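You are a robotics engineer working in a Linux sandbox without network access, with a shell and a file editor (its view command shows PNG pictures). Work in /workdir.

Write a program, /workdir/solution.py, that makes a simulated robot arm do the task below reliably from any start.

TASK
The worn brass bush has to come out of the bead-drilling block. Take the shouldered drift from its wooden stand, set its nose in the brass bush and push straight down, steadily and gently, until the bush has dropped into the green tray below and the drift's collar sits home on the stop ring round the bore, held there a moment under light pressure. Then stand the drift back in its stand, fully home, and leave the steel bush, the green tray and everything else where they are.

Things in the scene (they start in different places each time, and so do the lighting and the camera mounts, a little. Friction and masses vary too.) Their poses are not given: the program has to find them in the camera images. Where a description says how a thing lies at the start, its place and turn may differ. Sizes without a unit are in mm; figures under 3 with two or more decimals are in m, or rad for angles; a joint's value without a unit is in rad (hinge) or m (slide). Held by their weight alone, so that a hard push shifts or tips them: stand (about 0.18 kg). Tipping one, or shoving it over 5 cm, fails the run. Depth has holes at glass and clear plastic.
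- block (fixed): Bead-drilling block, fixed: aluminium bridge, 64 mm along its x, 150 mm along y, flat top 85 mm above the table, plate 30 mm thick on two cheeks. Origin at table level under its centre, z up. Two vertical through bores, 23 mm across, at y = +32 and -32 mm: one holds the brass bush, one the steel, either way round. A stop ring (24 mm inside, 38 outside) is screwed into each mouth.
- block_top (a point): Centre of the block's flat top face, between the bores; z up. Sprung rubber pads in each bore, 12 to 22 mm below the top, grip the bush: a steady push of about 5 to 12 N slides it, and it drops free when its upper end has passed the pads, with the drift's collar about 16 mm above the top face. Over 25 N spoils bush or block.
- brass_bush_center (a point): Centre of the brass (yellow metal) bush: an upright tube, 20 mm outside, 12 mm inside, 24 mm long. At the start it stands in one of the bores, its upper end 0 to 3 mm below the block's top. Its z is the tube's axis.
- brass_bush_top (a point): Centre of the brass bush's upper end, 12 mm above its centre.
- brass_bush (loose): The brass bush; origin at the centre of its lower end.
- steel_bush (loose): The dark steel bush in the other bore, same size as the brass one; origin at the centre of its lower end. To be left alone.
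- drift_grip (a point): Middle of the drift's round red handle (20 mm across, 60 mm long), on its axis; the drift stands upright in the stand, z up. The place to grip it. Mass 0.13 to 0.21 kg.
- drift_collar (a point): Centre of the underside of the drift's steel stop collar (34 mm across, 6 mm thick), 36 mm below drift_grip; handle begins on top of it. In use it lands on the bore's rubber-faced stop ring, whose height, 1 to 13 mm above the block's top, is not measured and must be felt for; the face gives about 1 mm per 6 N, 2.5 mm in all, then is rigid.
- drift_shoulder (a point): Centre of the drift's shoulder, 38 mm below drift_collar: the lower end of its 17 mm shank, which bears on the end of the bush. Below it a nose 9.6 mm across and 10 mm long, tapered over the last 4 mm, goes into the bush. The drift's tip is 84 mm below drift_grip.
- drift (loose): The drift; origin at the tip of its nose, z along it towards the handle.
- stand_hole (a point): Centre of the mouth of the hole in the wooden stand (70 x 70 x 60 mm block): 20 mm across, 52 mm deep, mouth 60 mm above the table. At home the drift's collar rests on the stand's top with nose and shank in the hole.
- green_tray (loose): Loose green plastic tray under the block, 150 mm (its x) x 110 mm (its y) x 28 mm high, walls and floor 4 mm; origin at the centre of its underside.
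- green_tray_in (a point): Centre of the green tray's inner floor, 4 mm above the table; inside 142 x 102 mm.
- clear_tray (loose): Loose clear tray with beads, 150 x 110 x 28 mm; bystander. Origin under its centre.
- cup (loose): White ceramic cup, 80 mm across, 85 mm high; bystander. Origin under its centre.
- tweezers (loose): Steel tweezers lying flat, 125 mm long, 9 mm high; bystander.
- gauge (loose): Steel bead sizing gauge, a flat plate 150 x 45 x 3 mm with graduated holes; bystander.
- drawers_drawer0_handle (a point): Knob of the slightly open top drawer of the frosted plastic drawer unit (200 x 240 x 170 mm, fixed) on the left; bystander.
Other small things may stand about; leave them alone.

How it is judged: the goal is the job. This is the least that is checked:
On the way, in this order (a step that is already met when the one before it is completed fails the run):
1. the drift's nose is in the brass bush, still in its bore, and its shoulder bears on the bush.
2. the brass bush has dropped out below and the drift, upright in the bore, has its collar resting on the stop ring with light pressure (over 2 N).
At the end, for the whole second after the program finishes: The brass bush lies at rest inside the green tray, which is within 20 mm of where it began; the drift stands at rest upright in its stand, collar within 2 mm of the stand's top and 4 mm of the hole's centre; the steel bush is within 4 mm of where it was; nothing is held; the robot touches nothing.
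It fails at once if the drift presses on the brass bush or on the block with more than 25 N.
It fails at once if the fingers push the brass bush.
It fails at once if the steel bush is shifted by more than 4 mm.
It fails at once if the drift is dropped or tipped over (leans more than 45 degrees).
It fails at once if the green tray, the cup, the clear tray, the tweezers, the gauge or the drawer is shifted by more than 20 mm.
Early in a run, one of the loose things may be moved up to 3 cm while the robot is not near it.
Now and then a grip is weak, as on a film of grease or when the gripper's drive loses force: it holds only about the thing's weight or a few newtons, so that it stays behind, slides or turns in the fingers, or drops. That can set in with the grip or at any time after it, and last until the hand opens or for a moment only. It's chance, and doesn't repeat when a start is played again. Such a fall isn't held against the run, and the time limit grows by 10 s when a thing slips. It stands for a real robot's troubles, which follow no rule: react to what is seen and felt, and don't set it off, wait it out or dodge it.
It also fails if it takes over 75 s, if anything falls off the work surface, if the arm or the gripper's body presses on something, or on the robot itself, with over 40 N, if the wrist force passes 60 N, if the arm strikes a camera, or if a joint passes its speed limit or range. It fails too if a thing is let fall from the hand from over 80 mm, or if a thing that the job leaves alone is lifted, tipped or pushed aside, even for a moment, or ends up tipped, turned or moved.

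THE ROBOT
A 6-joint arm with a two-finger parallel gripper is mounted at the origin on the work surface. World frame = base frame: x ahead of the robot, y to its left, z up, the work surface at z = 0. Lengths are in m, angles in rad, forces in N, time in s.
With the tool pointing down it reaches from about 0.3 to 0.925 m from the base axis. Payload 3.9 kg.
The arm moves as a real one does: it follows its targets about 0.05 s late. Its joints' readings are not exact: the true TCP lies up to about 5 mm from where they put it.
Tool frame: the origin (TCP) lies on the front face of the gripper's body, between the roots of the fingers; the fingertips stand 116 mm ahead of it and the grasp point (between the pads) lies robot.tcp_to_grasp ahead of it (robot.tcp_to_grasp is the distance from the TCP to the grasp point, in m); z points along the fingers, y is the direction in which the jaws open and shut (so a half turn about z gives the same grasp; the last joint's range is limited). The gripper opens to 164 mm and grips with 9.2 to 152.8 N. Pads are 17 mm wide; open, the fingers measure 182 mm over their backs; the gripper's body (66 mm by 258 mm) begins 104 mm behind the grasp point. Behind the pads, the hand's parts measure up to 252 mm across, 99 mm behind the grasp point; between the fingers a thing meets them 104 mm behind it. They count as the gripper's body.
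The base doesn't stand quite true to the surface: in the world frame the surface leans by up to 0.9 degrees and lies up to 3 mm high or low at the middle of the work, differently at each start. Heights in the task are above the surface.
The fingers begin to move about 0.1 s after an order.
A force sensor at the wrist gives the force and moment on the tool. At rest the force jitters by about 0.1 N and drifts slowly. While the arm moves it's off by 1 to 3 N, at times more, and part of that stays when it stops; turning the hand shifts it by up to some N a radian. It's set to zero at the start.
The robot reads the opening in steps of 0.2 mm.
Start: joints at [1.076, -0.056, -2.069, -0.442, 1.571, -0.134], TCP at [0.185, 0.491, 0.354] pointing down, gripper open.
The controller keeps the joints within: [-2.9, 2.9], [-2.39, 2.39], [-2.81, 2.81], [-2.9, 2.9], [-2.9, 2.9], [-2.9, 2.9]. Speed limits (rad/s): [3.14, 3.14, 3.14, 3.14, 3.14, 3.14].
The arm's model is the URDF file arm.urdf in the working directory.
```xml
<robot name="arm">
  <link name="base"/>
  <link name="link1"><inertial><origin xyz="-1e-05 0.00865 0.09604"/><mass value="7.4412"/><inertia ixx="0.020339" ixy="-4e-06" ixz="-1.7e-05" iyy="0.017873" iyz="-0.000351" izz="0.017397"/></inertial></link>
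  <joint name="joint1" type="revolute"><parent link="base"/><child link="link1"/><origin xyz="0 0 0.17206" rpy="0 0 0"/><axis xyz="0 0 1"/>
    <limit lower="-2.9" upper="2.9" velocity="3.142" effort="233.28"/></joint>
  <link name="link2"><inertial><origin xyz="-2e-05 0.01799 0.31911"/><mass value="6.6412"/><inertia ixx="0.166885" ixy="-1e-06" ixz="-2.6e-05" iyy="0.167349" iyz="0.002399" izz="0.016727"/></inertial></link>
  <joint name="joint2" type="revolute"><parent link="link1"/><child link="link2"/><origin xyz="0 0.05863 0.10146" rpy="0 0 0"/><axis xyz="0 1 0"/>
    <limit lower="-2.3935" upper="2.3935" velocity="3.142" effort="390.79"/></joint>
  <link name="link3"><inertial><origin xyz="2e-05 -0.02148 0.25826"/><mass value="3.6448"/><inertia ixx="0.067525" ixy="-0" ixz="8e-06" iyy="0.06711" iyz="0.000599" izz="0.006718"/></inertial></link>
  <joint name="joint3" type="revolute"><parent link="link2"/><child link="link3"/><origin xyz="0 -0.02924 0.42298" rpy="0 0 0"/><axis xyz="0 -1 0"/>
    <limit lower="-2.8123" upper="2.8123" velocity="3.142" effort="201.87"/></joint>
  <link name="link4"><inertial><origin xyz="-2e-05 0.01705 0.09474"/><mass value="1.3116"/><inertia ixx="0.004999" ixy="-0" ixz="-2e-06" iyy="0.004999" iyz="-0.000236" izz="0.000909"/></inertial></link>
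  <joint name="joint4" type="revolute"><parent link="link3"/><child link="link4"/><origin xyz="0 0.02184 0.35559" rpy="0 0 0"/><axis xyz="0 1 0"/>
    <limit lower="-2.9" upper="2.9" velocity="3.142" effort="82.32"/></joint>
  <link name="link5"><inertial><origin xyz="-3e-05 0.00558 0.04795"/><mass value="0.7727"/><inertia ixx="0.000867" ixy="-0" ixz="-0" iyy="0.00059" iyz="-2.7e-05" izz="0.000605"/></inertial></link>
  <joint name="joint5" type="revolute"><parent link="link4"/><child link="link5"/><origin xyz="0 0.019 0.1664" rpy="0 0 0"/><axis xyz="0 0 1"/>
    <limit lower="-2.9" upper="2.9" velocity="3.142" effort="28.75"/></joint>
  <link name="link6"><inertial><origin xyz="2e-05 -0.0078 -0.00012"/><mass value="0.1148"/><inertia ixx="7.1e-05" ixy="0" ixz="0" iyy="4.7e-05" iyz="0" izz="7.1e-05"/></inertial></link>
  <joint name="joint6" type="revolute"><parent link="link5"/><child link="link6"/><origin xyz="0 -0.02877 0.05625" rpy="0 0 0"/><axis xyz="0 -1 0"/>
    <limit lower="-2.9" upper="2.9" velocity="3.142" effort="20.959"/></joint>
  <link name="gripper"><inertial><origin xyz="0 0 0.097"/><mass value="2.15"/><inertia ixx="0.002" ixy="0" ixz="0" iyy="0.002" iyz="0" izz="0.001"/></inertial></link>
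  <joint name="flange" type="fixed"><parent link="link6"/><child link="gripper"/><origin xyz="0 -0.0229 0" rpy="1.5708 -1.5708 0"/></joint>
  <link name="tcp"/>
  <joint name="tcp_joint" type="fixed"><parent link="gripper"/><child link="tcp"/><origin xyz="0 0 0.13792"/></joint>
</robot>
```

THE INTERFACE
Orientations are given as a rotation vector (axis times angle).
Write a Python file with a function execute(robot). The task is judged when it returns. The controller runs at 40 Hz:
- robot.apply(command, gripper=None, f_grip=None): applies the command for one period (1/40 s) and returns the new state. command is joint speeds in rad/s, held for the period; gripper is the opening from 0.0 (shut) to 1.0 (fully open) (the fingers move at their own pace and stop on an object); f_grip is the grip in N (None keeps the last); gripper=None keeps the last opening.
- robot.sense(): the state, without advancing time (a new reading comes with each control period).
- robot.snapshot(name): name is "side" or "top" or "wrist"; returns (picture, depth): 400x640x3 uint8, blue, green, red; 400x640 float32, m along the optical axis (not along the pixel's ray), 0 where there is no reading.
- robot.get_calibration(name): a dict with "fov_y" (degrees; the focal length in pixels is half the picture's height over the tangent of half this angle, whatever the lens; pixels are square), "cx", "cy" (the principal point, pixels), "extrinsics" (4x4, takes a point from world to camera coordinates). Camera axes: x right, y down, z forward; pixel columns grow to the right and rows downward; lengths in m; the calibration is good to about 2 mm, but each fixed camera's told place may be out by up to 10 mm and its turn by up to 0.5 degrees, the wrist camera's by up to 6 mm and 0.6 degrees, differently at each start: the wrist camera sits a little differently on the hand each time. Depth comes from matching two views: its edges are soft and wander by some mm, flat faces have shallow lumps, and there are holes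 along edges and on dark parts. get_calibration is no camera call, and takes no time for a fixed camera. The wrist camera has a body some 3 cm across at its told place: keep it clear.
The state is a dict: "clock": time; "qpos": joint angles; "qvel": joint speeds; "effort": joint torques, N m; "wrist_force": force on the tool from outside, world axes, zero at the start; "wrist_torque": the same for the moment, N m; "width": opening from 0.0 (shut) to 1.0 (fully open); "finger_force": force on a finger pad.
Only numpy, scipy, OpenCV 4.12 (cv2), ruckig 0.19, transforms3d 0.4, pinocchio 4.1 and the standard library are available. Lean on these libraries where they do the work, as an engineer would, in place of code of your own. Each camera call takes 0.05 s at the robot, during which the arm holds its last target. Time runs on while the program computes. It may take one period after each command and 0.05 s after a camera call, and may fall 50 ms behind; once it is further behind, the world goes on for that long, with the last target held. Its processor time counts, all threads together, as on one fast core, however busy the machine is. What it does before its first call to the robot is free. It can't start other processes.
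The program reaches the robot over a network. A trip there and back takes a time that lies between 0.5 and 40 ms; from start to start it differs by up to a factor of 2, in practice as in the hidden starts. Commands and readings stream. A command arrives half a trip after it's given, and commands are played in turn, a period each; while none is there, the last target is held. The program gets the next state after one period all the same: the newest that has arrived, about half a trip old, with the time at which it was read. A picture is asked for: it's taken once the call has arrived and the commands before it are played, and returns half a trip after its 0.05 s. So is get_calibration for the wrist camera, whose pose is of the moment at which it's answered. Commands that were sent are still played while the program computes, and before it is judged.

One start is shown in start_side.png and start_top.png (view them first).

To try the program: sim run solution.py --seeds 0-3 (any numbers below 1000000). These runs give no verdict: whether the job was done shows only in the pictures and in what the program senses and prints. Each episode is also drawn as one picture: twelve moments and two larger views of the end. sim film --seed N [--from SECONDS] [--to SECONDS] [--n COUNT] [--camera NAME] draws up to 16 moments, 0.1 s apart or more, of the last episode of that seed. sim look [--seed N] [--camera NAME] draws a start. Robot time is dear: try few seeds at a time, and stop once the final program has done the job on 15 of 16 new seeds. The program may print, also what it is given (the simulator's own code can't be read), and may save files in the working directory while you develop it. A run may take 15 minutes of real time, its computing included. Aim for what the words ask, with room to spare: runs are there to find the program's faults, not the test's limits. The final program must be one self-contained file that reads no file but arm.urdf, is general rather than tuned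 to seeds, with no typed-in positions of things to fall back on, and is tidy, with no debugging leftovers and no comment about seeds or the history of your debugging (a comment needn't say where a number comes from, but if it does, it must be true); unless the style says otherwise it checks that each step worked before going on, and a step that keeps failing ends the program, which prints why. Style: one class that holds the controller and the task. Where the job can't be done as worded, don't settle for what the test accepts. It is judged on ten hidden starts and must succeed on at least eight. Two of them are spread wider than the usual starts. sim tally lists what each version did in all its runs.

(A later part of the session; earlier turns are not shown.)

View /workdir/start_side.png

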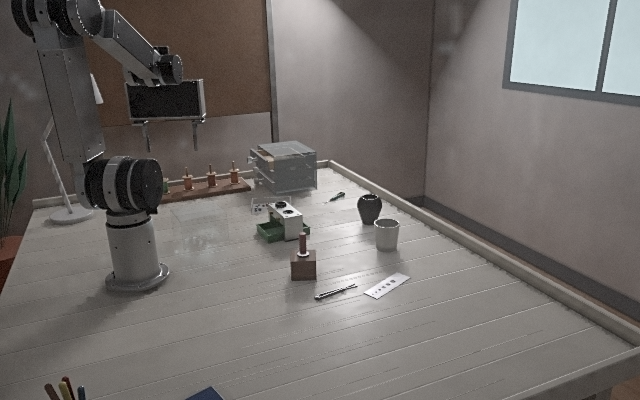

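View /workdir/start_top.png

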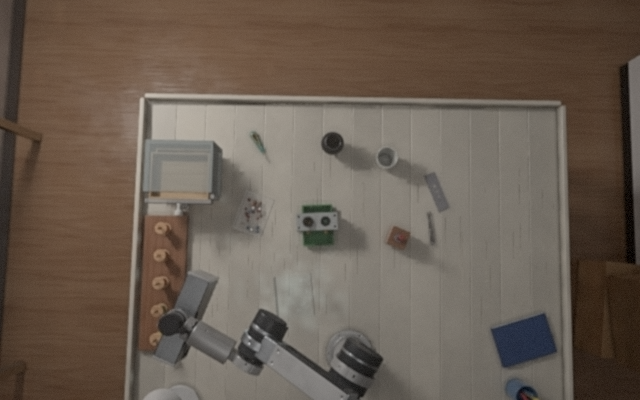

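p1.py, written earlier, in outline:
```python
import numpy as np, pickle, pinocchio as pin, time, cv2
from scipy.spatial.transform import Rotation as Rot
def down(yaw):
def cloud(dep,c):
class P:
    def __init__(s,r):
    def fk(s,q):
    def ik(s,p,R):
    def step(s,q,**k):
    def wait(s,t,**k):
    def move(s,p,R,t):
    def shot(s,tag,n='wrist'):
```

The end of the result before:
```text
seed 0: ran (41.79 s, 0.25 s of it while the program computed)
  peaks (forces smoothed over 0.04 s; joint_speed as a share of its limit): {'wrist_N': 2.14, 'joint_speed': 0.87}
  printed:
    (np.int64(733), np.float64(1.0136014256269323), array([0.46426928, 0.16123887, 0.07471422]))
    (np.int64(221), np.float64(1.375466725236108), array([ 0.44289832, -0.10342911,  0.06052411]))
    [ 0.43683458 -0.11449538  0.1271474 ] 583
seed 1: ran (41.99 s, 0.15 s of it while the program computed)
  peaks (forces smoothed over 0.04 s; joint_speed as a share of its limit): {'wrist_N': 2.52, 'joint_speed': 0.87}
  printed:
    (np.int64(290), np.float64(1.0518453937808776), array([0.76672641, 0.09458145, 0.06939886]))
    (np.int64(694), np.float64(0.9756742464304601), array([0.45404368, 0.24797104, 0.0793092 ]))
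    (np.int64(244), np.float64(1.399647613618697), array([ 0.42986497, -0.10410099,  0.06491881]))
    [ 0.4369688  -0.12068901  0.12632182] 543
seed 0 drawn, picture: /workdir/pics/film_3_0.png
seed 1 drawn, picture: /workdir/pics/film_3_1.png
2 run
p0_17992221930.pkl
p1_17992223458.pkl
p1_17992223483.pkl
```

```bash
cd /workdir; cat > v1.py <<'E'
import pickle,glob,numpy as np,cv2,sys
shots,log=pickle.load(open(sorted(glob.glob('d/p1*'))[int(sys.argv[1])],'rb'))
ims=[s['im'][:300].copy() for s in shots[1:] if s['tag']!='side']
print([s['tag'] for s in shots])
while len(ims)%3: ims.append(ims[0]*0)
cv2.imwrite('m.png',np.vstack([np.hstack(ims[i:i+3]) for i in range(0,len(ims),3)]))
E
python3 v1.py 0; python3 -c "import matplotlib"
```

View /workdir/m.png

```text
['top', 'b_hi', 'b', 'b', 'b', 'b', 'b', 's', 's', 's', 's', 'pre', 'grip', 'up', 'side', 'up', 'overb']
Traceback (most recent call last):
  File "<string>", line 1, in <module>
    import matplotlib
ModuleNotFoundError: No module named 'matplotlib'
```

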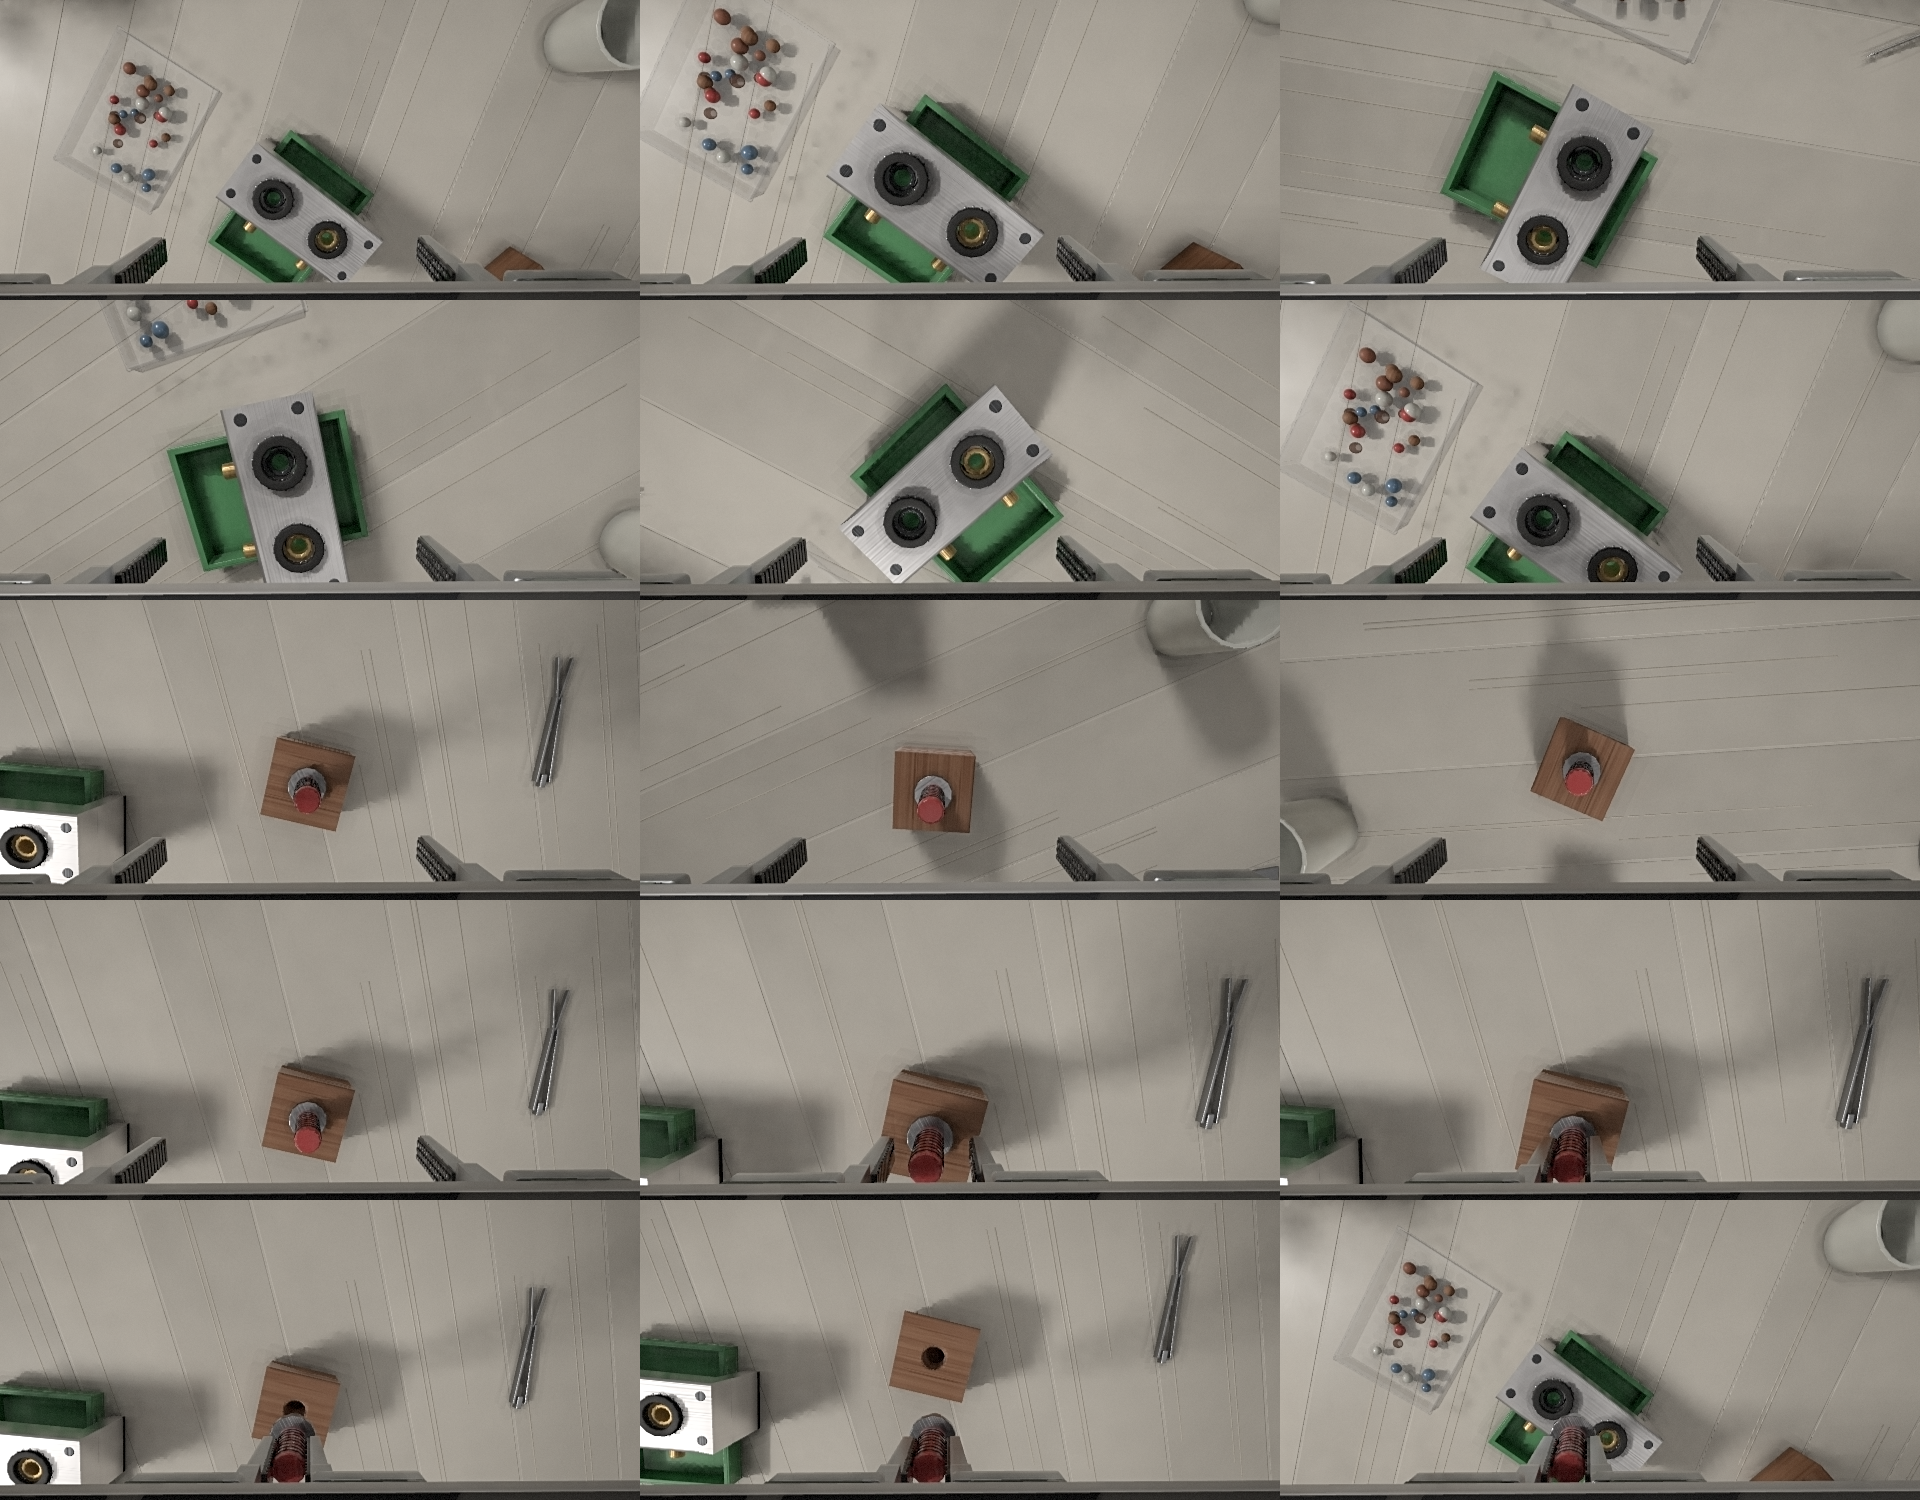

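```bash
cd /workdir; cat > v2.py <<'E'
import pickle,glob,numpy as np,cv2,sys
from p1 import cloud
np.set_printoptions(precision=2,suppress=True,linewidth=200)
rows=[]
for f in sorted(glob.glob('d/p1*')):
    shots,log=pickle.load(open(f,'rb'))
    r=[];r2=[]
    for i,z0 in ((2,.06),(7,.05),(11,.05),(15,.13)):
        s=shots[i]; W=cloud(s['dep'],s['c']); z=cv2.applyColorMap(np.clip((W[...,2]-z0)/(.05 if i==2 else .1)*255,0,255).astype(np.uint8),cv2.COLORMAP_TURBO); z[s['dep']==0]=0
        r.append(s['im'][135:295,220:380]); r2.append(z[135:295,220:380])
    rows+= [np.hstack(r),np.hstack(r2)]
cv2.imwrite('m.png',cv2.resize(np.vstack(rows),None,fx=3,fy=3,interpolation=cv2.INTER_CUBIC))
for l in log[::8]:
    print('%.2f'%l['clock'],l['Tc'][:3,3]*1e3,(l['T']-l['Tc'])[:3,3]*1e3,l['wrist_force'],l['wrist_torque']*10,'%.1f %.1f'%(l['width']*164,l['finger_force']))
E
python3 v2.py | tail -125
```

View /workdir/m.png

```text
14.69 [416.5    5.11 165.92] [ 3.52 20.32  1.76] [-0.08 -0.82  0.02] [-0.74  0.22 -0.12] 164.0 0.0
14.89 [408.55 -46.34 162.94] [ 2.72 15.56  1.47] [ 0.21 -1.84  0.71] [-1.16  0.35 -0.14] 164.0 0.0
15.09 [403.31 -80.21 160.98] [1.81 8.88 1.6 ] [-0.72 -1.84  1.03] [-1.41  0.47 -0.14] 164.0 0.0
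15.29 [401.02 -95.02 160.12] [0.76 2.65 1.04] [-1.31 -0.31 -0.4 ] [-1.22  0.35 -0.08] 164.0 0.0
15.49 [400.71 -97.04 160.  ] [ 0.15 -0.14  0.35] [-0.3  -0.12  0.05] [-0.1   0.16  0.04] 164.0 0.0
15.69 [400.71 -97.04 160.  ] [ 0.13 -0.14  0.21] [-0.3   0.17 -0.15] [ 0.09  0.17 -0.05] 164.0 0.0
15.99 [400.77 -97.17 160.  ] [0.07 0.01 0.15] [-0.65  0.03 -0.07] [ 0.09  0.19 -0.08] 164.0 0.0
16.19 [401.41 -98.44 160.  ] [-0.06  0.66  0.23] [-0.94  0.38 -0.12] [ 0.28  0.2  -0.08] 164.0 0.0
16.39 [ 402.98 -101.59  160.  ] [-0.35  1.33  0.27] [-0.21  0.89 -0.03] [ 0.25  0.28 -0.12] 164.0 0.0
16.59 [ 405.45 -106.56  160.  ] [-0.64  1.89  0.27] [-0.97  0.91 -0.06] [ 0.28  0.19 -0.06] 164.0 0.0
16.79 [ 408.52 -112.72  160.  ] [-0.8   2.22  0.26] [-0.58  0.36 -0.15] [ 0.22  0.2  -0.03] 164.0 0.0
16.99 [ 411.72 -119.13  160.  ] [-0.78  2.17  0.27] [-0.75  0.27  1.  ] [0.14 0.07 0.04] 164.0 0.0
17.19 [ 414.54 -124.8   160.  ] [-0.6   1.82  0.25] [ 0.02  1.22 -1.45] [0.08 0.32 0.13] 164.0 0.0
17.39 [ 416.59 -128.9   160.  ] [-0.3   1.19  0.26] [-0.11 -0.74 -0.95] [0.1  0.07 0.15] 164.0 0.0
17.59 [ 417.67 -131.08  160.  ] [0.05 0.52 0.26] [ 0.17  0.66 -0.06] [0.1  0.17 0.1 ] 164.0 0.0
17.79 [ 417.95 -131.63  160.  ] [ 0.32 -0.02  0.31] [0.22 0.72 0.1 ] [0.28 0.21 0.2 ] 164.0 0.0
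17.99 [ 417.95 -131.63  160.  ] [ 0.37 -0.17  0.38] [0.07 0.75 0.19] [0.37 0.22 0.04] 164.0 0.0
18.29 [ 417.96 -131.61  160.  ] [ 0.4  -0.25  0.42] [0.11 0.52 0.24] [ 0.29  0.25 -0.  ] 164.0 0.0
18.49 [ 418.24 -130.43  160.  ] [ 0.15 -1.3   0.42] [-0.61  0.39  0.41] [0.02 0.25 0.24] 164.0 0.0
18.69 [ 419.21 -126.42  160.  ] [ 0.   -2.72  0.44] [ 0.19 -0.74  0.68] [0.04 0.3  0.33] 164.0 0.0
18.89 [ 420.96 -119.22  160.  ] [ 0.07 -3.93  0.48] [-1.12 -0.48  1.49] [0.04 0.16 0.28] 164.0 0.0
19.09 [ 423.3  -109.57  160.  ] [ 0.29 -4.79  0.82] [-0.46 -0.41 -0.59] [0.07 0.3  0.11] 164.0 0.0
19.29 [425.88 -98.88 160.  ] [ 0.43 -5.    0.98] [ 0.05  0.13 -1.28] [0.25 0.3  0.06] 164.0 0.0
19.49 [428.32 -88.82 160.  ] [ 0.43 -4.49  0.97] [-1.15  0.39  0.24] [ 0.24  0.16 -0.38] 164.0 0.0
19.69 [430.24 -80.9  160.  ] [ 0.36 -3.49  0.96] [-1.58  0.12  0.48] [ 0.38  0.36 -0.4 ] 164.0 0.0
19.89 [431.41 -76.07 160.  ] [ 0.27 -2.22  0.71] [-0.48  1.71  0.35] [ 0.38  0.31 -0.4 ] 164.0 0.0
20.09 [431.84 -74.3  160.  ] [ 0.3  -1.17  0.52] [-0.84  1.1  -0.52] [ 0.28  0.21 -0.37] 164.0 0.0
20.29 [431.87 -74.17 160.  ] [ 0.36 -0.58  0.45] [-0.67  0.74 -0.19] [ 0.08  0.36 -0.24] 164.0 0.0
20.49 [431.87 -74.17 160.  ] [ 0.41 -0.32  0.44] [-0.52  0.68 -0.26] [ 0.18  0.27 -0.14] 164.0 0.0
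20.79 [431.85 -74.42 160.  ] [0.44 0.05 0.42] [-0.56  0.55  0.28] [ 0.09  0.24 -0.12] 164.0 0.0
20.99 [431.75 -75.9  160.  ] [0.58 1.02 0.44] [-0.31  0.95 -0.23] [ 0.21  0.31 -0.27] 164.0 0.0
21.19 [431.54 -79.05 160.  ] [0.63 1.66 0.45] [-0.7   1.14 -0.86] [ 0.19  0.24 -0.25] 164.0 0.0
21.39 [431.23 -83.67 160.  ] [0.65 2.11 0.43] [-1.18  0.67  0.01] [ 0.11  0.22 -0.29] 164.0 0.0
21.59 [430.87 -89.13 160.  ] [0.68 2.31 0.43] [-1.14  0.23 -0.07] [ 0.11  0.22 -0.03] 164.0 0.0
21.79 [430.5 -94.6 160. ] [0.68 2.2  0.44] [-0.52  0.93  0.39] [ 0.08  0.29 -0.08] 164.0 0.0
21.99 [430.19 -99.22 160.  ] [0.67 1.81 0.45] [-0.86  0.13  0.36] [0.08 0.32 0.14] 164.0 0.0
22.19 [ 429.98 -102.37  160.  ] [0.64 1.25 0.46] [-0.58  0.59 -0.29] [-0.09  0.26  0.19] 164.0 0.0
22.39 [ 429.88 -103.84  160.  ] [0.59 0.69 0.44] [-0.36  0.56  0.15] [0.09 0.17 0.14] 164.0 0.0
22.59 [ 429.86 -104.1   160.  ] [0.52 0.13 0.45] [-0.45  0.73  0.54] [0.06 0.16 0.11] 164.0 0.0
22.79 [ 429.86 -104.1   160.  ] [ 0.45 -0.1   0.43] [-0.44  0.61  0.29] [0.06 0.2  0.  ] 164.0 0.0
23.18 [ 429.86 -104.1   160.  ] [ 0.44 -0.21  0.46] [-0.65  0.7   0.37] [0.15 0.21 0.03] 164.0 0.0
23.38 [ 429.86 -104.1   160.  ] [ 0.44 -0.22  0.45] [-0.47  0.8   0.46] [ 0.16  0.08 -0.  ] 140.6 0.0
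23.58 [ 429.86 -104.1   160.  ] [ 0.44 -0.21  0.45] [-0.68  0.85  0.39] [0.13 0.16 0.05] 111.0 0.0
23.78 [ 429.86 -104.1   160.  ] [ 0.45 -0.2   0.44] [-0.44  0.86  0.37] [0.13 0.19 0.11] 81.1 0.0
23.98 [ 429.94 -104.27  159.35] [ 0.46 -0.06  1.1 ] [-0.57  1.38  0.48] [ 0.44  0.35 -0.  ] 52.8 0.0
24.18 [ 430.81 -106.32  151.5 ] [0.94 0.41 5.18] [-0.65  0.46  1.67] [0.32 0.19 0.04] 49.3 0.0
24.38 [ 432.71 -110.75  134.46] [0.16 1.31 7.32] [-0.63  0.17 -0.04] [0.2  0.2  0.02] 49.3 0.0
24.58 [ 434.92 -115.9   114.69] [0.05 1.31 7.08] [-0.49  0.38 -0.6 ] [-0.01  0.03  0.06] 49.3 0.0
24.78 [ 436.48 -119.56  100.66] [0.24 0.61 4.08] [ 0.    0.58 -1.26] [-0.08  0.07 -0.04] 49.3 0.0
24.98 [ 436.96 -120.68   96.37] [ 0.48 -0.16  0.81] [-0.21  0.01 -0.71] [0.05 0.05 0.03] 49.3 0.0
25.18 [ 436.97 -120.69   96.32] [ 0.58 -0.28  0.41] [-0.26  0.44  0.1 ] [0.07 0.2  0.12] 49.3 0.0
25.48 [ 436.97 -120.69   96.32] [ 0.46 -0.23  0.31] [-0.22  0.43  0.14] [0.09 0.12 0.  ] 49.3 0.0
25.68 [ 436.97 -120.69   96.32] [ 0.47 -0.24  0.33] [-0.29  0.32  0.05] [0.04 0.29 0.  ] 33.1 0.0
25.88 [ 436.97 -120.69   96.32] [ 0.46 -0.17  0.3 ] [-0.32  0.24  0.15] [-0.6   0.36  0.05] 19.2 40.0
26.07 [ 436.97 -120.69   96.32] [ 0.45 -0.18  0.29] [-0.28  0.07  0.16] [-0.6   0.28 -0.04] 19.2 40.0
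26.27 [ 436.97 -120.69   96.32] [ 0.46 -0.18  0.31] [-0.25  0.13  0.16] [-0.53  0.28  0.01] 19.2 40.0
26.48 [ 436.97 -120.69   96.32] [ 0.46 -0.19  0.31] [-0.34  0.23  0.12] [-0.62  0.29  0.08] 19.2 40.0
26.68 [ 436.97 -120.69   96.32] [ 0.45 -0.18  0.3 ] [-0.34  0.07  0.18] [-0.6   0.29  0.  ] 19.2 40.0
26.98 [ 436.97 -120.69   96.32] [ 0.45 -0.19  0.3 ] [-0.34  0.09  0.06] [-0.61  0.39  0.03] 19.2 40.0
27.18 [ 436.97 -120.69   97.28] [ 0.22 -0.08 -0.52] [-0.3   0.18 -1.86] [ 0.08  0.21 -0.03] 19.2 40.0
27.38 [ 436.97 -120.69  101.76] [-0.45  0.22 -2.39] [-0.75  0.56 -2.24] [0.22 0.49 0.12] 19.2 40.0
27.57 [ 436.97 -120.69  110.72] [ 0.12 -0.05 -3.38] [-0.35  0.52 -2.01] [0.13 0.35 0.02] 19.2 40.0
27.77 [ 436.97 -120.69  123.46] [ 0.36 -0.14 -4.25] [-0.8   0.16 -1.84] [0.2  0.44 0.05] 19.2 40.0
27.98 [ 436.97 -120.69  138.2 ] [ 0.4  -0.15 -4.58] [-0.72 -0.02 -1.96] [ 0.13  0.32 -0.06] 19.2 40.0
28.18 [ 436.97 -120.69  152.64] [ 0.41 -0.16 -4.15] [-0.82  0.6  -1.99] [ 0.2   0.44 -0.04] 19.2 40.0
28.38 [ 436.97 -120.69  164.57] [ 0.44 -0.17 -3.06] [-0.59 -0.39 -1.82] [ 0.18  0.46 -0.03] 19.2 40.0
28.57 [ 436.97 -120.69  172.42] [ 0.44 -0.16 -1.62] [-0.46 -0.12 -1.42] [0.22 0.49 0.  ] 19.2 40.0
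28.77 [ 436.97 -120.69  175.85] [ 0.43 -0.18 -0.23] [-0.24  0.06 -1.61] [ 0.18  0.35 -0.02] 19.2 40.0
28.98 [ 436.97 -120.69  176.32] [ 0.38 -0.2   0.39] [-0.31  0.45 -2.17] [0.14 0.35 0.14] 19.2 40.0
29.18 [ 436.97 -120.69  176.32] [ 0.35 -0.19  0.38] [-0.43  0.54 -2.23] [0.2  0.25 0.  ] 19.2 40.0
29.48 [ 436.97 -120.69  176.32] [ 0.37 -0.21  0.41] [-0.4   0.61 -2.36] [0.13 0.42 0.03] 19.2 40.0
29.75 [ 436.79 -120.64  176.32] [ 0.57 -0.25  0.41] [-0.18  0.55 -2.26] [0.14 0.29 0.01] 19.2 40.0
29.95 [ 430.57 -119.14  176.32] [ 4.8  -1.05  1.43] [ 1.08  0.2  -2.  ] [-0.09 -0.88 -0.  ] 19.2 40.0
30.15 [ 414.95 -115.36  176.32] [ 6.74 -1.47  0.78] [-0.41  0.16 -1.65] [0.14 0.04 0.02] 19.2 40.0
30.35 [ 397.98 -111.25  176.32] [ 5.61 -1.35  0.57] [ 0.26  0.07 -1.75] [0.28 0.83 0.03] 19.2 40.0
30.55 [ 389.15 -109.11  176.32] [ 2.09 -0.59  0.53] [-1.27  0.26 -2.03] [ 0.15  1.3  -0.07] 19.2 40.0
30.75 [ 388.37 -108.92  176.32] [ 0.4  -0.25  0.55] [-0.56  0.39 -1.9 ] [ 0.11  0.34 -0.03] 19.2 40.0
30.95 [ 388.37 -108.92  176.32] [ 0.39 -0.25  0.53] [-0.39  0.44 -1.99] [0.16 0.4  0.03] 19.2 40.0
31.25 [ 388.8  -106.59  176.48] [ 0.01 -2.18  0.32] [-0.46 -0.26 -1.69] [-0.77  0.5  -0.04] 19.2 40.0
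31.45 [391.32 -92.89 177.39] [-0.86 -6.88 -0.13] [-1.43 -1.36 -1.46] [-1.38  0.64 -0.05] 19.2 40.0
31.65 [396.84 -62.91 179.37] [ -2.58 -12.03  -1.23] [-0.68 -1.42 -2.54] [-1.31  0.8   0.1 ] 19.2 40.0
31.85 [405.23 -17.3  182.4 ] [ -3.7  -16.99  -1.45] [-1.57 -0.81 -0.79] [-1.03  0.67 -0.01] 19.2 40.0
32.05 [415.64  39.28 186.15] [ -4.21 -20.12  -1.36] [-1.08 -0.42 -2.56] [-0.49  0.56  0.08] 19.2 40.0
32.25 [426.77  99.77 190.17] [ -4.77 -20.64  -1.68] [-2.56 -0.5  -2.09] [0.26 0.6  0.04] 19.2 40.0
32.45 [437.19 156.35 193.92] [ -4.42 -18.51  -1.54] [-1.31  2.18 -2.29] [ 0.91  0.11 -0.03] 19.2 40.0
32.65 [445.58 201.96 196.95] [ -3.39 -14.03  -1.06] [ 0.    0.33 -2.93] [ 1.29  0.18 -0.13] 19.2 40.0
32.85 [451.09 231.94 198.94] [-2.07 -8.28 -0.5 ] [ 0.13  1.1  -0.95] [1.34 0.02 0.01] 19.2 40.0
33.05 [453.61 245.64 199.85] [-0.5  -2.87  0.12] [-0.37  1.3  -1.15] [ 1.25 -0.18  0.08] 19.2 40.0
33.25 [454.04 247.97 200.  ] [ 0.29 -0.03  0.39] [-0.21  0.16 -1.2 ] [ 0.38  0.06 -0.05] 19.2 40.0
33.45 [454.04 247.97 200.  ] [0.35 0.07 0.43] [-0.14 -0.03 -1.62] [-0.04  0.23 -0.04] 19.2 40.0
33.75 [454.04 247.97 200.  ] [0.43 0.09 0.46] [-0.48 -0.01 -1.83] [-0.    0.27 -0.09] 19.2 40.0
33.95 [454.04 247.97 200.  ] [0.41 0.1  0.43] [-0.44 -0.1  -1.65] [-0.12  0.23  0.13] 19.2 40.0
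34.15 [454.04 247.97 200.  ] [0.43 0.1  0.44] [-0.4  -0.01 -1.8 ] [-0.05  0.26 -0.01] 19.2 40.0
34.35 [454.04 247.97 200.  ] [0.43 0.1  0.44] [-0.25 -0.18 -1.74] [ 0.02  0.21 -0.03] 19.2 40.0
34.55 [454.04 247.97 200.  ] [0.42 0.1  0.44] [-0.46 -0.03 -1.7 ] [-0.01  0.23  0.02] 19.2 40.0
34.75 [454.04 247.97 199.99] [0.43 0.1  0.45] [-0.43 -0.04 -1.67] [-0.04  0.24  0.03] 19.2 40.0
34.95 [454.04 247.97 199.84] [0.42 0.09 0.55] [-0.32 -0.32 -1.57] [ 0.06  0.28 -0.02] 19.2 40.0
35.15 [454.04 247.97 199.39] [0.57 0.16 0.85] [-0.33 -0.22 -1.5 ] [-0.08  0.14  0.02] 19.2 40.0
35.35 [454.04 247.97 198.58] [0.99 0.31 1.41] [-0.37 -0.1  -1.69] [ 0.1   0.2  -0.02] 19.2 40.0
35.55 [454.04 247.97 197.39] [0.64 0.18 1.13] [-0.42 -0.06 -1.78] [-0.15  0.29  0.05] 19.2 40.0
35.75 [454.04 247.97 195.87] [0.52 0.14 1.09] [-0.28 -0.1  -1.49] [-0.08  0.22  0.07] 19.2 40.0
35.95 [454.04 247.97 194.13] [0.48 0.11 1.09] [-0.47 -0.05 -1.04] [0.01 0.19 0.  ] 19.2 40.0
36.15 [454.04 247.97 192.27] [0.44 0.11 1.09] [-0.49  0.08 -1.99] [0.01 0.23 0.07] 19.2 40.0
36.35 [454.04 247.97 190.42] [0.45 0.09 1.05] [-0.19 -0.1  -1.61] [0.05 0.15 0.02] 19.2 40.0
36.55 [454.04 247.97 188.72] [0.45 0.12 1.01] [-0.18  0.14 -2.17] [-0.07  0.25 -0.13] 19.2 40.0
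36.75 [454.04 247.97 187.28] [0.42 0.18 0.9 ] [-0.15 -0.11 -1.52] [-0.02  0.16 -0.01] 19.2 40.0
36.95 [454.04 247.97 186.18] [0.41 0.17 0.79] [-0.2  -0.37 -1.45] [-0.    0.19 -0.04] 19.2 40.0
37.15 [454.04 247.97 185.46] [0.41 0.21 0.65] [ 0.01 -0.07 -1.71] [ 0.01  0.16 -0.04] 19.2 40.0
37.35 [454.04 247.97 185.1 ] [0.42 0.2  0.56] [-0.02 -0.05 -1.73] [ 0.04  0.28 -0.08] 19.2 40.0
37.55 [454.04 247.97 185.  ] [0.42 0.19 0.48] [-0.06  0.03 -1.76] [-0.11  0.2  -0.04] 19.2 40.0
37.75 [454.04 247.97 185.  ] [0.42 0.2  0.46] [-0.04 -0.07 -1.86] [ 0.07  0.21 -0.03] 19.2 40.0
37.95 [454.04 247.97 185.  ] [0.4  0.21 0.47] [-0.05  0.03 -1.74] [-0.02  0.3   0.02] 19.2 40.0
38.15 [454.04 247.97 185.  ] [0.41 0.22 0.46] [ 0.09  0.11 -1.75] [-0.01  0.23  0.01] 19.2 40.0
38.35 [454.04 247.97 185.  ] [0.43 0.2  0.48] [ 0.04 -0.01 -1.79] [ 0.06  0.19 -0.11] 19.2 40.0
38.55 [454.04 247.97 185.  ] [0.41 0.19 0.46] [-0.06  0.02 -1.84] [-0.14  0.22 -0.02] 19.2 40.0
38.75 [454.04 247.97 185.24] [0.42 0.2  0.24] [ 0.14 -0.03 -1.81] [-0.01  0.17  0.12] 19.2 40.0
38.95 [454.04 247.97 187.97] [-0.43 -0.11 -2.31] [-0.44  0.11 -2.49] [-0.22  0.44  0.03] 19.2 40.0
39.15 [454.04 247.97 193.2 ] [ 0.12  0.08 -2.  ] [-0.51  0.15 -1.74] [-0.13  0.13 -0.03] 19.2 40.0
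39.35 [454.04 247.97 198.03] [ 0.35  0.18 -1.  ] [-0.49  0.41 -1.98] [0.   0.28 0.01] 19.2 40.0
39.55 [454.04 247.97 199.94] [0.41 0.19 0.22] [-0.3   0.2  -1.35] [-0.    0.28  0.07] 19.2 40.0
39.75 [454.04 247.97 200.  ] [0.36 0.19 0.45] [-0.26  0.12 -1.81] [-0.06  0.22 -0.01] 19.2 40.0
39.95 [454.04 247.97 200.  ] [0.37 0.19 0.45] [-0.23  0.09 -1.86] [-0.03  0.23  0.09] 19.2 40.0
40.15 [454.04 247.97 200.  ] [0.37 0.18 0.45] [-0.23  0.18 -1.73] [-0.01  0.24  0.09] 19.2 40.0
40.35 [454.04 247.97 200.  ] [0.36 0.17 0.44] [-0.3   0.11 -1.78] [-0.01  0.23  0.03] 19.2 40.0
40.55 [454.04 247.97 200.  ] [0.38 0.19 0.44] [-0.23  0.22 -1.76] [-0.04  0.23  0.11] 19.2 40.0
```

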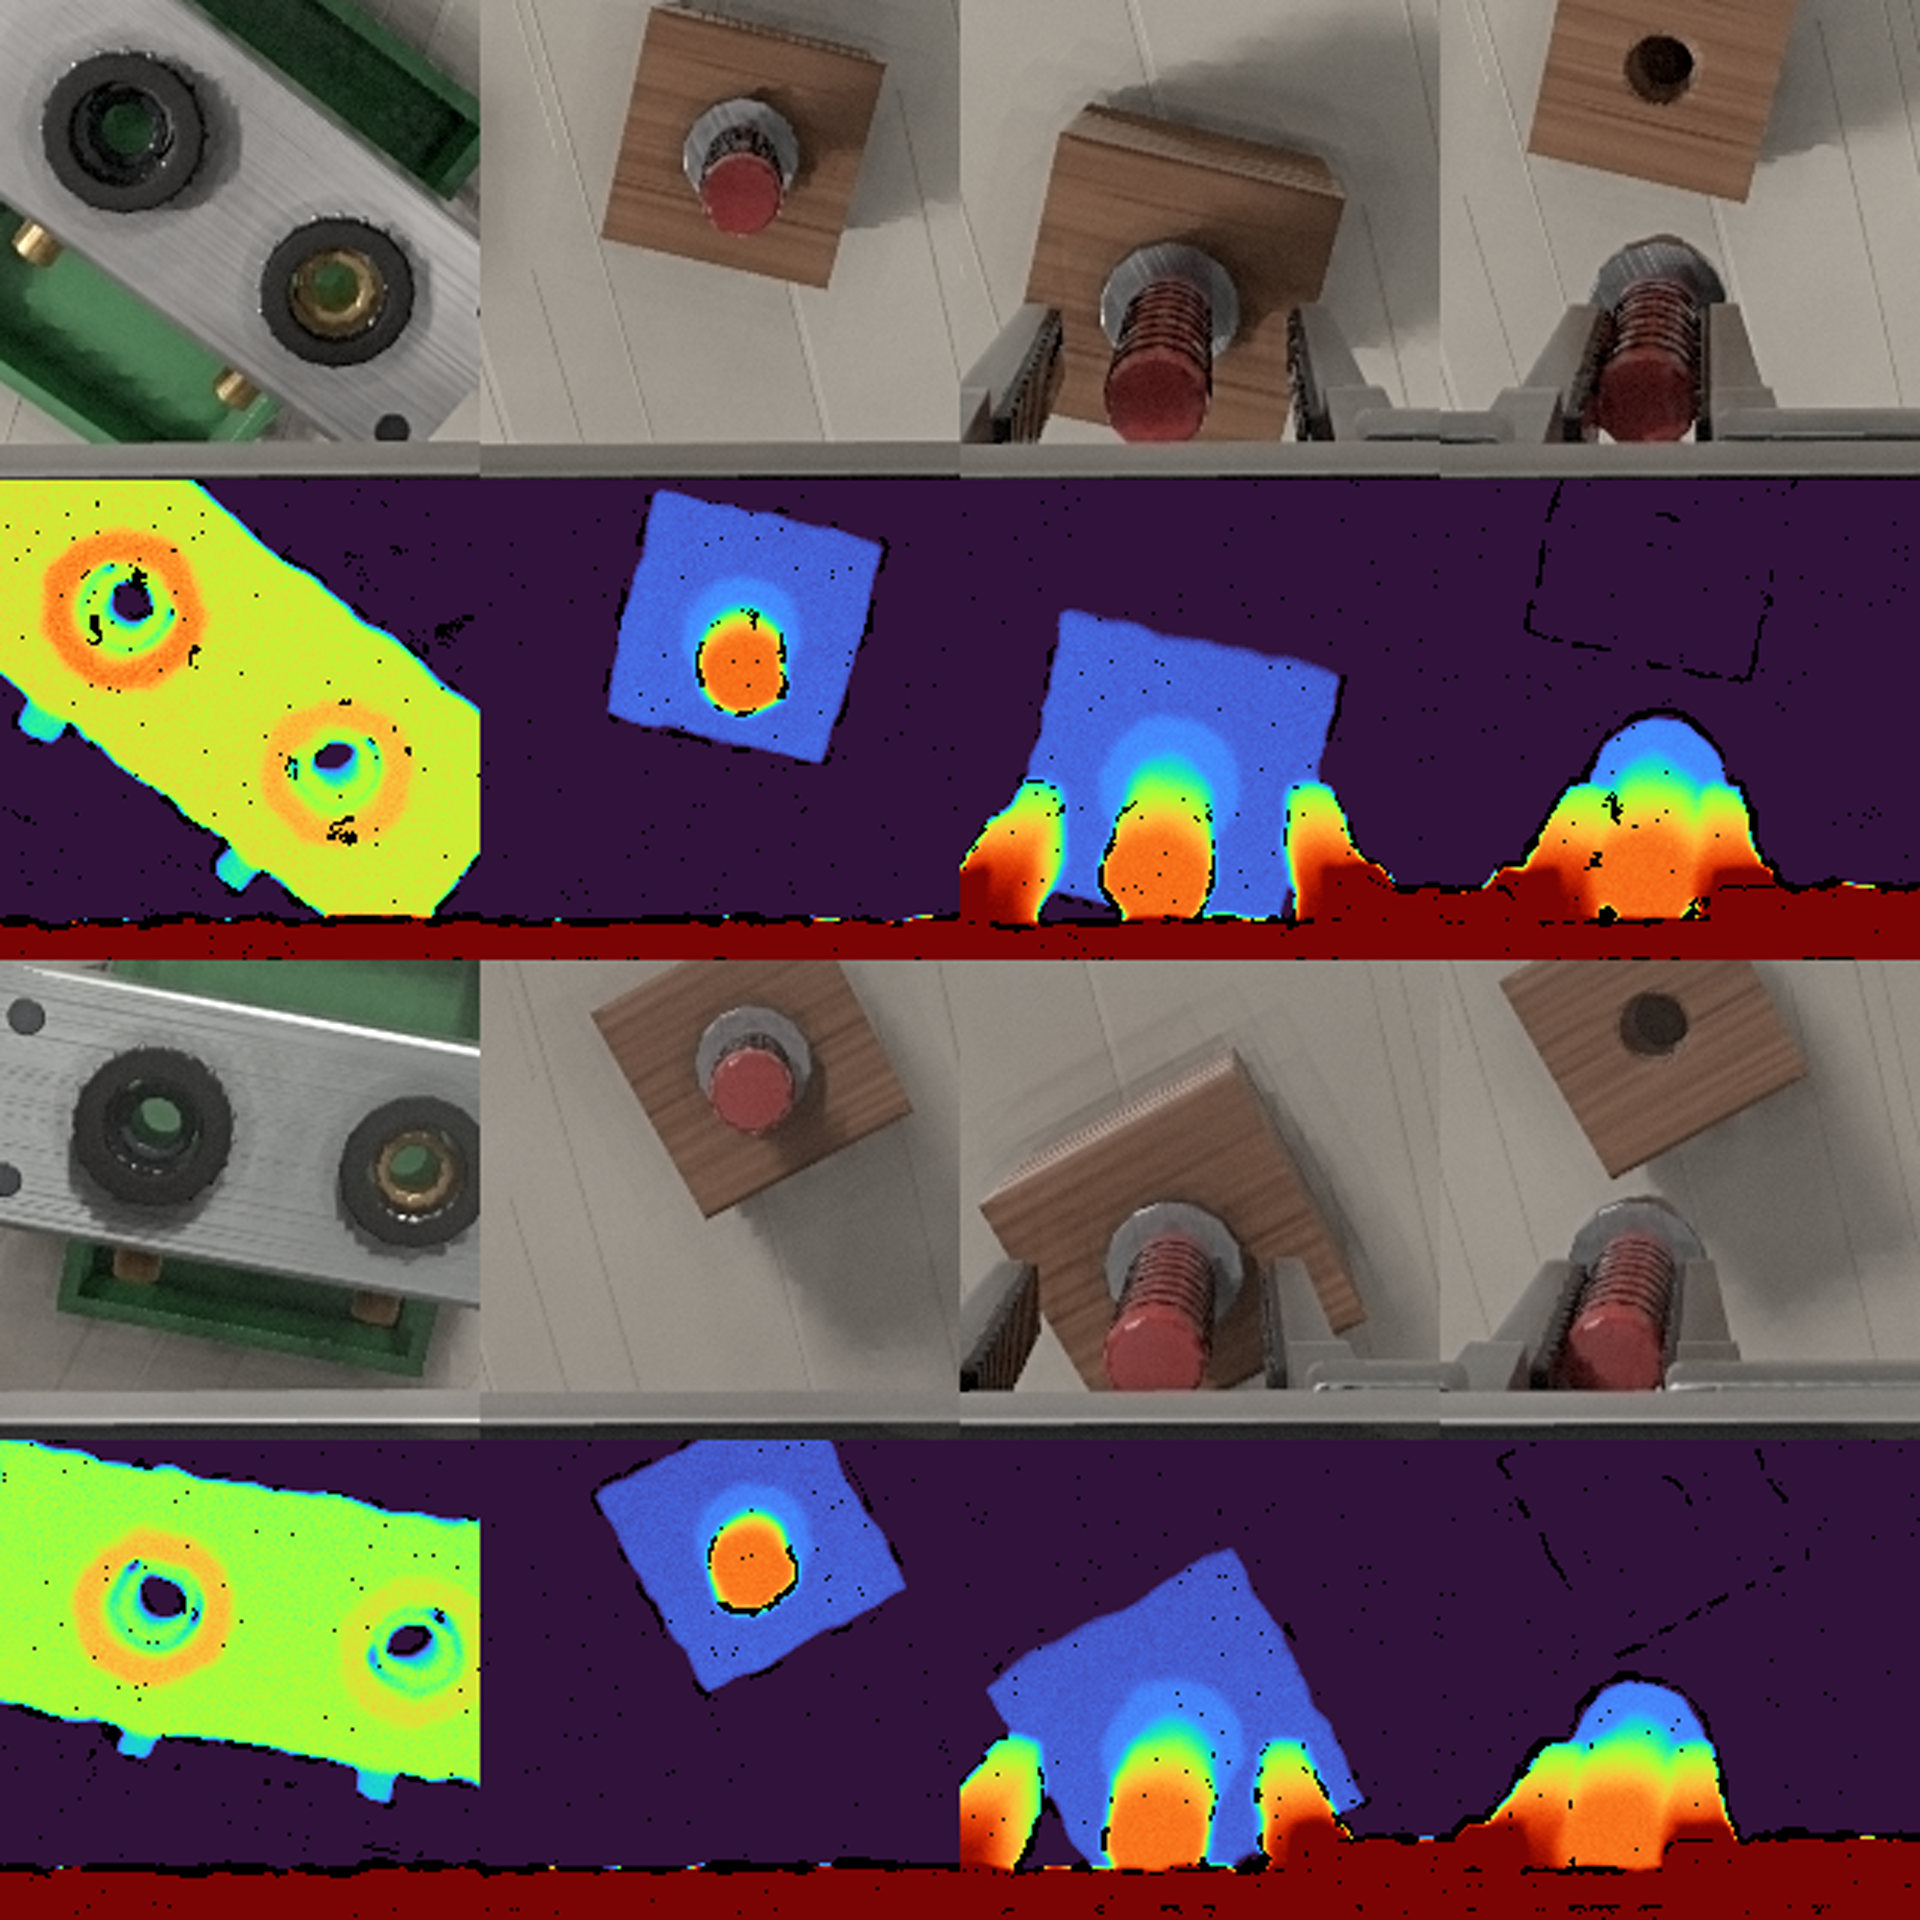

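```bash
cd /workdir; cat > v3.py <<'E'
import pickle,glob,numpy as np,cv2,sys,pinocchio as pin
from p1 import cloud
from scipy.optimize import least_squares
from scipy.ndimage import map_coordinates,gaussian_filter1d
np.set_printoptions(precision=2,suppress=True,linewidth=200)
def proj(s,P):
    c=s['c'];E=c['extrinsics'];Q=P@E[:3,:3].T+E[:3,3];f=200/np.tan(np.radians(c['fov_y'])/2)
    return Q[...,0]/Q[...,2]*f+c['cx'],Q[...,1]/Q[...,2]*f+c['cy']
def plane(P,tol):
    k=np.ones(len(P),bool);A=np.c_[P[:,:2],np.ones(len(P))]; k=abs(P[:,2]-np.median(P[:,2]))<.01
    for t in (4,2,1,1):
        a=np.linalg.lstsq(A[k],P[k,2],rcond=None)[0];k=abs(A@a-P[:,2])<tol*t
    return a,np.std((A@a-P[:,2])[k])
def circ(s,img,c,r,drop=0):
    th=np.linspace(0,2*np.pi,72,endpoint=False);d=np.c_[np.cos(th),np.sin(th),0*th];eye=np.linalg.inv(s['c']['extrinsics'])[:3,3];c=c.copy()
    for span in (.005,.003,.002):
        rr=r+np.arange(-span,span,.0001);base=c+d*r; near=((eye-base)*d).sum(1)>0
        P=c+d[:,None]*rr[None,:,None];P[near,:,2]-=drop
        u,v=proj(s,P);g=gaussian_filter1d(map_coordinates(img,[v,u],order=1,mode='nearest'),4,axis=1,order=1,mode='nearest')
        e=rr[g.argmax(1)]-r
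        A=np.c_[d[:,:2],np.ones(72)];x=least_squares(lambda x:(A@x-e)*1e3,np.zeros(3),loss='cauchy',f_scale=.3,x_scale=1e-3).x
        c[:2]+=x[:2]
    return c,x[2]*1e3,np.mean(abs(A@x-e)<.0006)
for f in sorted(glob.glob('d/p1*')):
    shots,log=pickle.load(open(f,'rb'));obs=[]
    for s in shots[1:11]:
        W=cloud(s['dep'],s['c']);ok=s['dep']>0;ok[278:]=0;s['X']=np.linalg.inv(s['T'])@np.linalg.inv(s['c']['extrinsics'])
        k=ok.copy();k[:,:120]=0;k[:,520:]=0;a,sd=plane(W[k][::5],.001);H=W[...,2]-W[...,:2]@a[:2]-a[2];n=np.r_[-a[:2],1];n/=np.linalg.norm(n)
        E=s['c']['extrinsics'];print(s['tag'],s['X'][:3,3]*1e3,'plane',np.degrees(a[:2]),'%.2f sd %.2f'%((a@[.45,.1,1])*1e3,sd*1e3),end=' ');pts={}
        if s['tag'][0]=='b':
            m=(ok&(H>.08)&(H<.102)).astype(np.uint8);nn,lab,st,_=cv2.connectedComponentsWithStats(m);k=lab==1+st[1:,4].argmax()
            (cx,cy),(w,h),an=cv2.minAreaRect(W[k][:,:2].astype(np.float32)*1000);an=np.radians(an+(90 if h>w else 0));d=np.array([np.cos(an),np.sin(an)]);d*=np.sign(d[1])
            top=np.median(H[k]);print('top %.2f'%(top*1e3),end=' ')
            for j,sg in enumerate((1,-1)):
                c=np.array([cx,cy])/1e3+sg*.032*d if s is shots[1] else prev[j][:2]
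                for it in range(3):
                    r=np.linalg.norm(W[...,:2]-c[:2],axis=-1);kk=ok&(r>.014)&(r<.017);z=np.median(W[kk][:,2]);h=np.median(H[kk])-top
                    c,dr,q=circ(s,np.log(s['im'].mean(2)+10),np.r_[c[:2],z],.019,h)
                print(c*1e3,'h%.1f dr%.2f q%.2f'%(h*1e3,dr,q),end=' ')
                if q>.6: pts[j]=c
            if s is shots[1]: prev=pts
        else:
            im=s['im'].astype(float);red=(im[...,2]-im[...,1])/(im.sum(2)+30);k=ok&(H>.12)&(H<.132)&(red>.15);c=np.median(W[k],0)
            c,dr,q=circ(s,-red,c,.01,0.0);print(c*1e3,'H %.1f dr%.2f q%.2f'%(np.median(H[k])*1e3,dr,q),end=' ');pts[2]=c
        print();obs.append((s,E[:3,:3]@n,{j:E[:3,:3]@p+E[:3,3] for j,p in pts.items()}))
    def res(x,show=False):
        D=np.eye(4);D[:3,:3]=pin.exp3(x[3:6]);D[:3,3]=x[:3];r=[x[:3]/.005,x[3:6]/.01]
        for s,n,p in obs:
            C=s['T']@shots[1]['X']@D;e=(C[:3,:3]@n)[:2]-x[6:8];r.append(e/.002)
            if show:print(np.degrees(e),end=' ')
            for j in p:
                e=C[:3,:3]@p[j]+C[:3,3]-x[8+3*j:11+3*j];r.append(e/.0003)
                if show:print(e*1e3,end=' ')
            if show:print()
        return np.concatenate(r)
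    x=least_squares(res,np.zeros(17)).x;print(x[:3]*1e3,np.degrees(x[3:8]),x[8:]*1e3,np.linalg.norm(x[8:10]-x[11:13])*1e3);res(x,True)
E
python3 v3.py
```

```text
b_hi [  80.15   14.9  -222.06] plane [-0.79  0.58] 4.61 sd 0.53 top 84.51 [466.26 183.21  97.44] h7.7 dr-0.74 q0.90 [445.42 123.12  93.86] h4.5 dr-0.85 q0.97 
b [  80.15   14.88 -222.05] plane [-0.8   0.57] 3.99 sd 0.52 top 84.48 [467.11 183.26  96.91] h7.9 dr-0.64 q0.94 [446.3  123.32  93.5 ] h4.8 dr-0.79 q1.00 
b [  80.17   14.88 -222.03] plane [-0.91  0.01] 4.80 sd 0.51 top 84.55 [471.14 182.78  96.84] h7.8 dr-0.48 q1.00 [450.29 122.7   93.95] h4.6 dr-0.84 q1.00 
b [  80.14   14.89 -222.06] plane [-0.97  0.32] 4.34 sd 0.52 top 84.53 [469.02 182.32  96.84] h7.8 dr-0.53 q0.93 [448.08 122.33  93.74] h4.7 dr-0.84 q0.99 
b [  80.15   14.89 -222.04] plane [-0.16  0.57] 4.07 sd 0.52 top 84.53 [467.08 187.38  97.15] h7.7 dr-0.79 q0.93 [446.39 127.12  93.6 ] h4.7 dr-0.62 q1.00 
b [  80.15   14.89 -222.06] plane [-0.78  0.58] 4.24 sd 0.52 top 84.56 [467.52 183.06  97.23] h7.8 dr-0.65 q0.85 [445.82 122.7   93.62] h4.6 dr-0.45 q0.71 
s [  80.14   14.88 -222.06] plane [-0.61  0.97] 5.67 sd 0.52 [ 434.76 -113.82  127.05] H 124.8 dr-0.90 q0.76 
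s [  80.14   14.89 -222.04] plane [-1.01  0.55] 4.40 sd 0.52 [ 438.6  -115.12  127.43] H 124.9 dr0.48 q0.75 
s [  80.14   14.89 -222.06] plane [-0.1  0.6] 4.69 sd 0.52 [ 436.99 -111.71  127.51] H 125.0 dr-0.23 q0.62 
s [  80.14   14.89 -222.03] plane [-0.6   0.95] 5.94 sd 0.51 [ 436.51 -114.49  127.45] H 124.9 dr0.33 q0.68 
[-2.67 -1.45 -0.38] [ 0.22  0.31  0.54  0.48 -0.35] [ 469.43  185.22   96.73  448.    125.25   93.47  438.29 -113.35  127.12] 63.67880510785637
[-0.04  0.1 ] [-0.6  -0.23  0.23] [-0.46 -0.21  0.13] 
[-0.03  0.1 ] [-0.11 -0.   -0.17] [ 0.06  0.16 -0.1 ] 
[0.05 0.05] [ 0.3  -0.16  0.03] [ 0.42 -0.1  -0.04] 
[0.01 0.06] [ 0.03 -0.11 -0.12] [ 0.08  0.04 -0.1 ] 
[-0.06  0.18] [ 0.16  0.48 -0.  ] [0.42 0.32 0.22] 
[-0.05  0.1 ] [0.21 0.03 0.03] [-0.51 -0.21 -0.11] 
[ 0.   -0.15] [-0.82  0.15 -0.27] 
[ 0.05 -0.24] [0.17 1.12 0.02] 
[ 0.06 -0.05] [-0.35 -0.96  0.2 ] 
[-0.01 -0.14] [ 1.   -0.3   0.05] 
b_hi [  80.14   14.89 -222.03] plane [-1.35 -0.41] 1.71 sd 0.53 top 84.81 [447.62 259.85  93.25] h7.8 dr-0.54 q0.94 [467.52 199.15  89.16] h3.8 dr-0.71 q0.97 
b [  80.14   14.89 -222.04] plane [-1.35 -0.41] 1.34 sd 0.52 top 84.85 [448.27 260.54  92.86] h7.8 dr-0.44 q0.89 [468.24 199.92  88.92] h3.9 dr-0.64 q0.99 
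b [  80.14   14.89 -222.06] plane [-1.16 -0.61] 2.00 sd 0.52 top 84.86 [449.13 254.79  93.14] h7.9 dr-0.49 q0.96 [469.2  193.71  89.35] h3.9 dr-0.69 q0.82 
b [  80.15   14.89 -222.05] plane [-1.29 -0.54] 1.68 sd 0.52 top 84.88 [447.53 257.54  92.84] h7.7 dr-0.44 q0.94 [467.56 196.78  88.98] h3.7 dr-0.75 q1.00 
b [  80.14   14.89 -222.06] plane [-1.17 -0.19] 1.15 sd 0.52 top 84.88 [444.2  260.52  85.97] h0.2 dr-0.61 q0.56 [474.13 201.74  89.15] h3.9 dr-0.52 q1.00 
b [  80.14   14.89 -222.05] plane [-1.35 -0.4 ] 1.67 sd 0.52 top 84.88 [448.7  260.31  93.26] h7.8 dr-0.49 q0.93 [468.42 199.58  89.19] h3.8 dr-0.74 q0.99 
s [  80.15   14.89 -222.07] plane [-1.41  0.11] 0.74 sd 0.52 [ 435.05 -120.34  126.07] H 125.4 dr-0.56 q0.64 
s [  80.15   14.89 -222.06] plane [-1.4  -0.13] 0.02 sd 0.52 [ 431.88 -125.09  126.44] H 125.5 dr-0.78 q0.86 
s [  80.15   14.89 -222.07] plane [-1.14  0.13] 1.34 sd 0.52 [ 440.74 -122.79  126.48] H 125.5 dr-0.86 q0.89 
s [  80.14   14.88 -222.04] plane [-1.42  0.1 ] 1.09 sd 0.52 [ 436.76 -120.71  126.57] H 125.6 dr0.40 q0.69 
[ 4.09 -0.75 -0.27] [ 0.28 -0.02  0.44  1.13  0.21] [ 452.21  258.02   92.83  471.75  197.14   88.86  436.66 -124.83  126.19] 63.93128464095935
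[-0.06  0.12] [-0.38 -0.35  0.09] [-0.45 -0.32 -0.01] 
[-0.07  0.12] [ 0.01  0.05 -0.16] [ 0.01  0.16 -0.1 ] 
[0.05 0.09] [0.11 0.18 0.15] [ 0.18 -0.16  0.01] 
[-0.01  0.09] [-0.05  0.11 -0.16] [ 0.    0.1  -0.24] 
[-0.08  0.24] [0.19 0.2  0.34] 
[-0.06  0.11] [0.32 0.01 0.09] [0.07 0.02 0.01] 
[ 0.02 -0.19] [-0.59  0.01 -0.26] 
[ 0.09 -0.32] [-0.35  0.09 -0.02] 
[ 0.1  -0.08] [-0.26  0.08  0.16] 
[ 0.03 -0.19] [ 1.19 -0.18  0.12]
```

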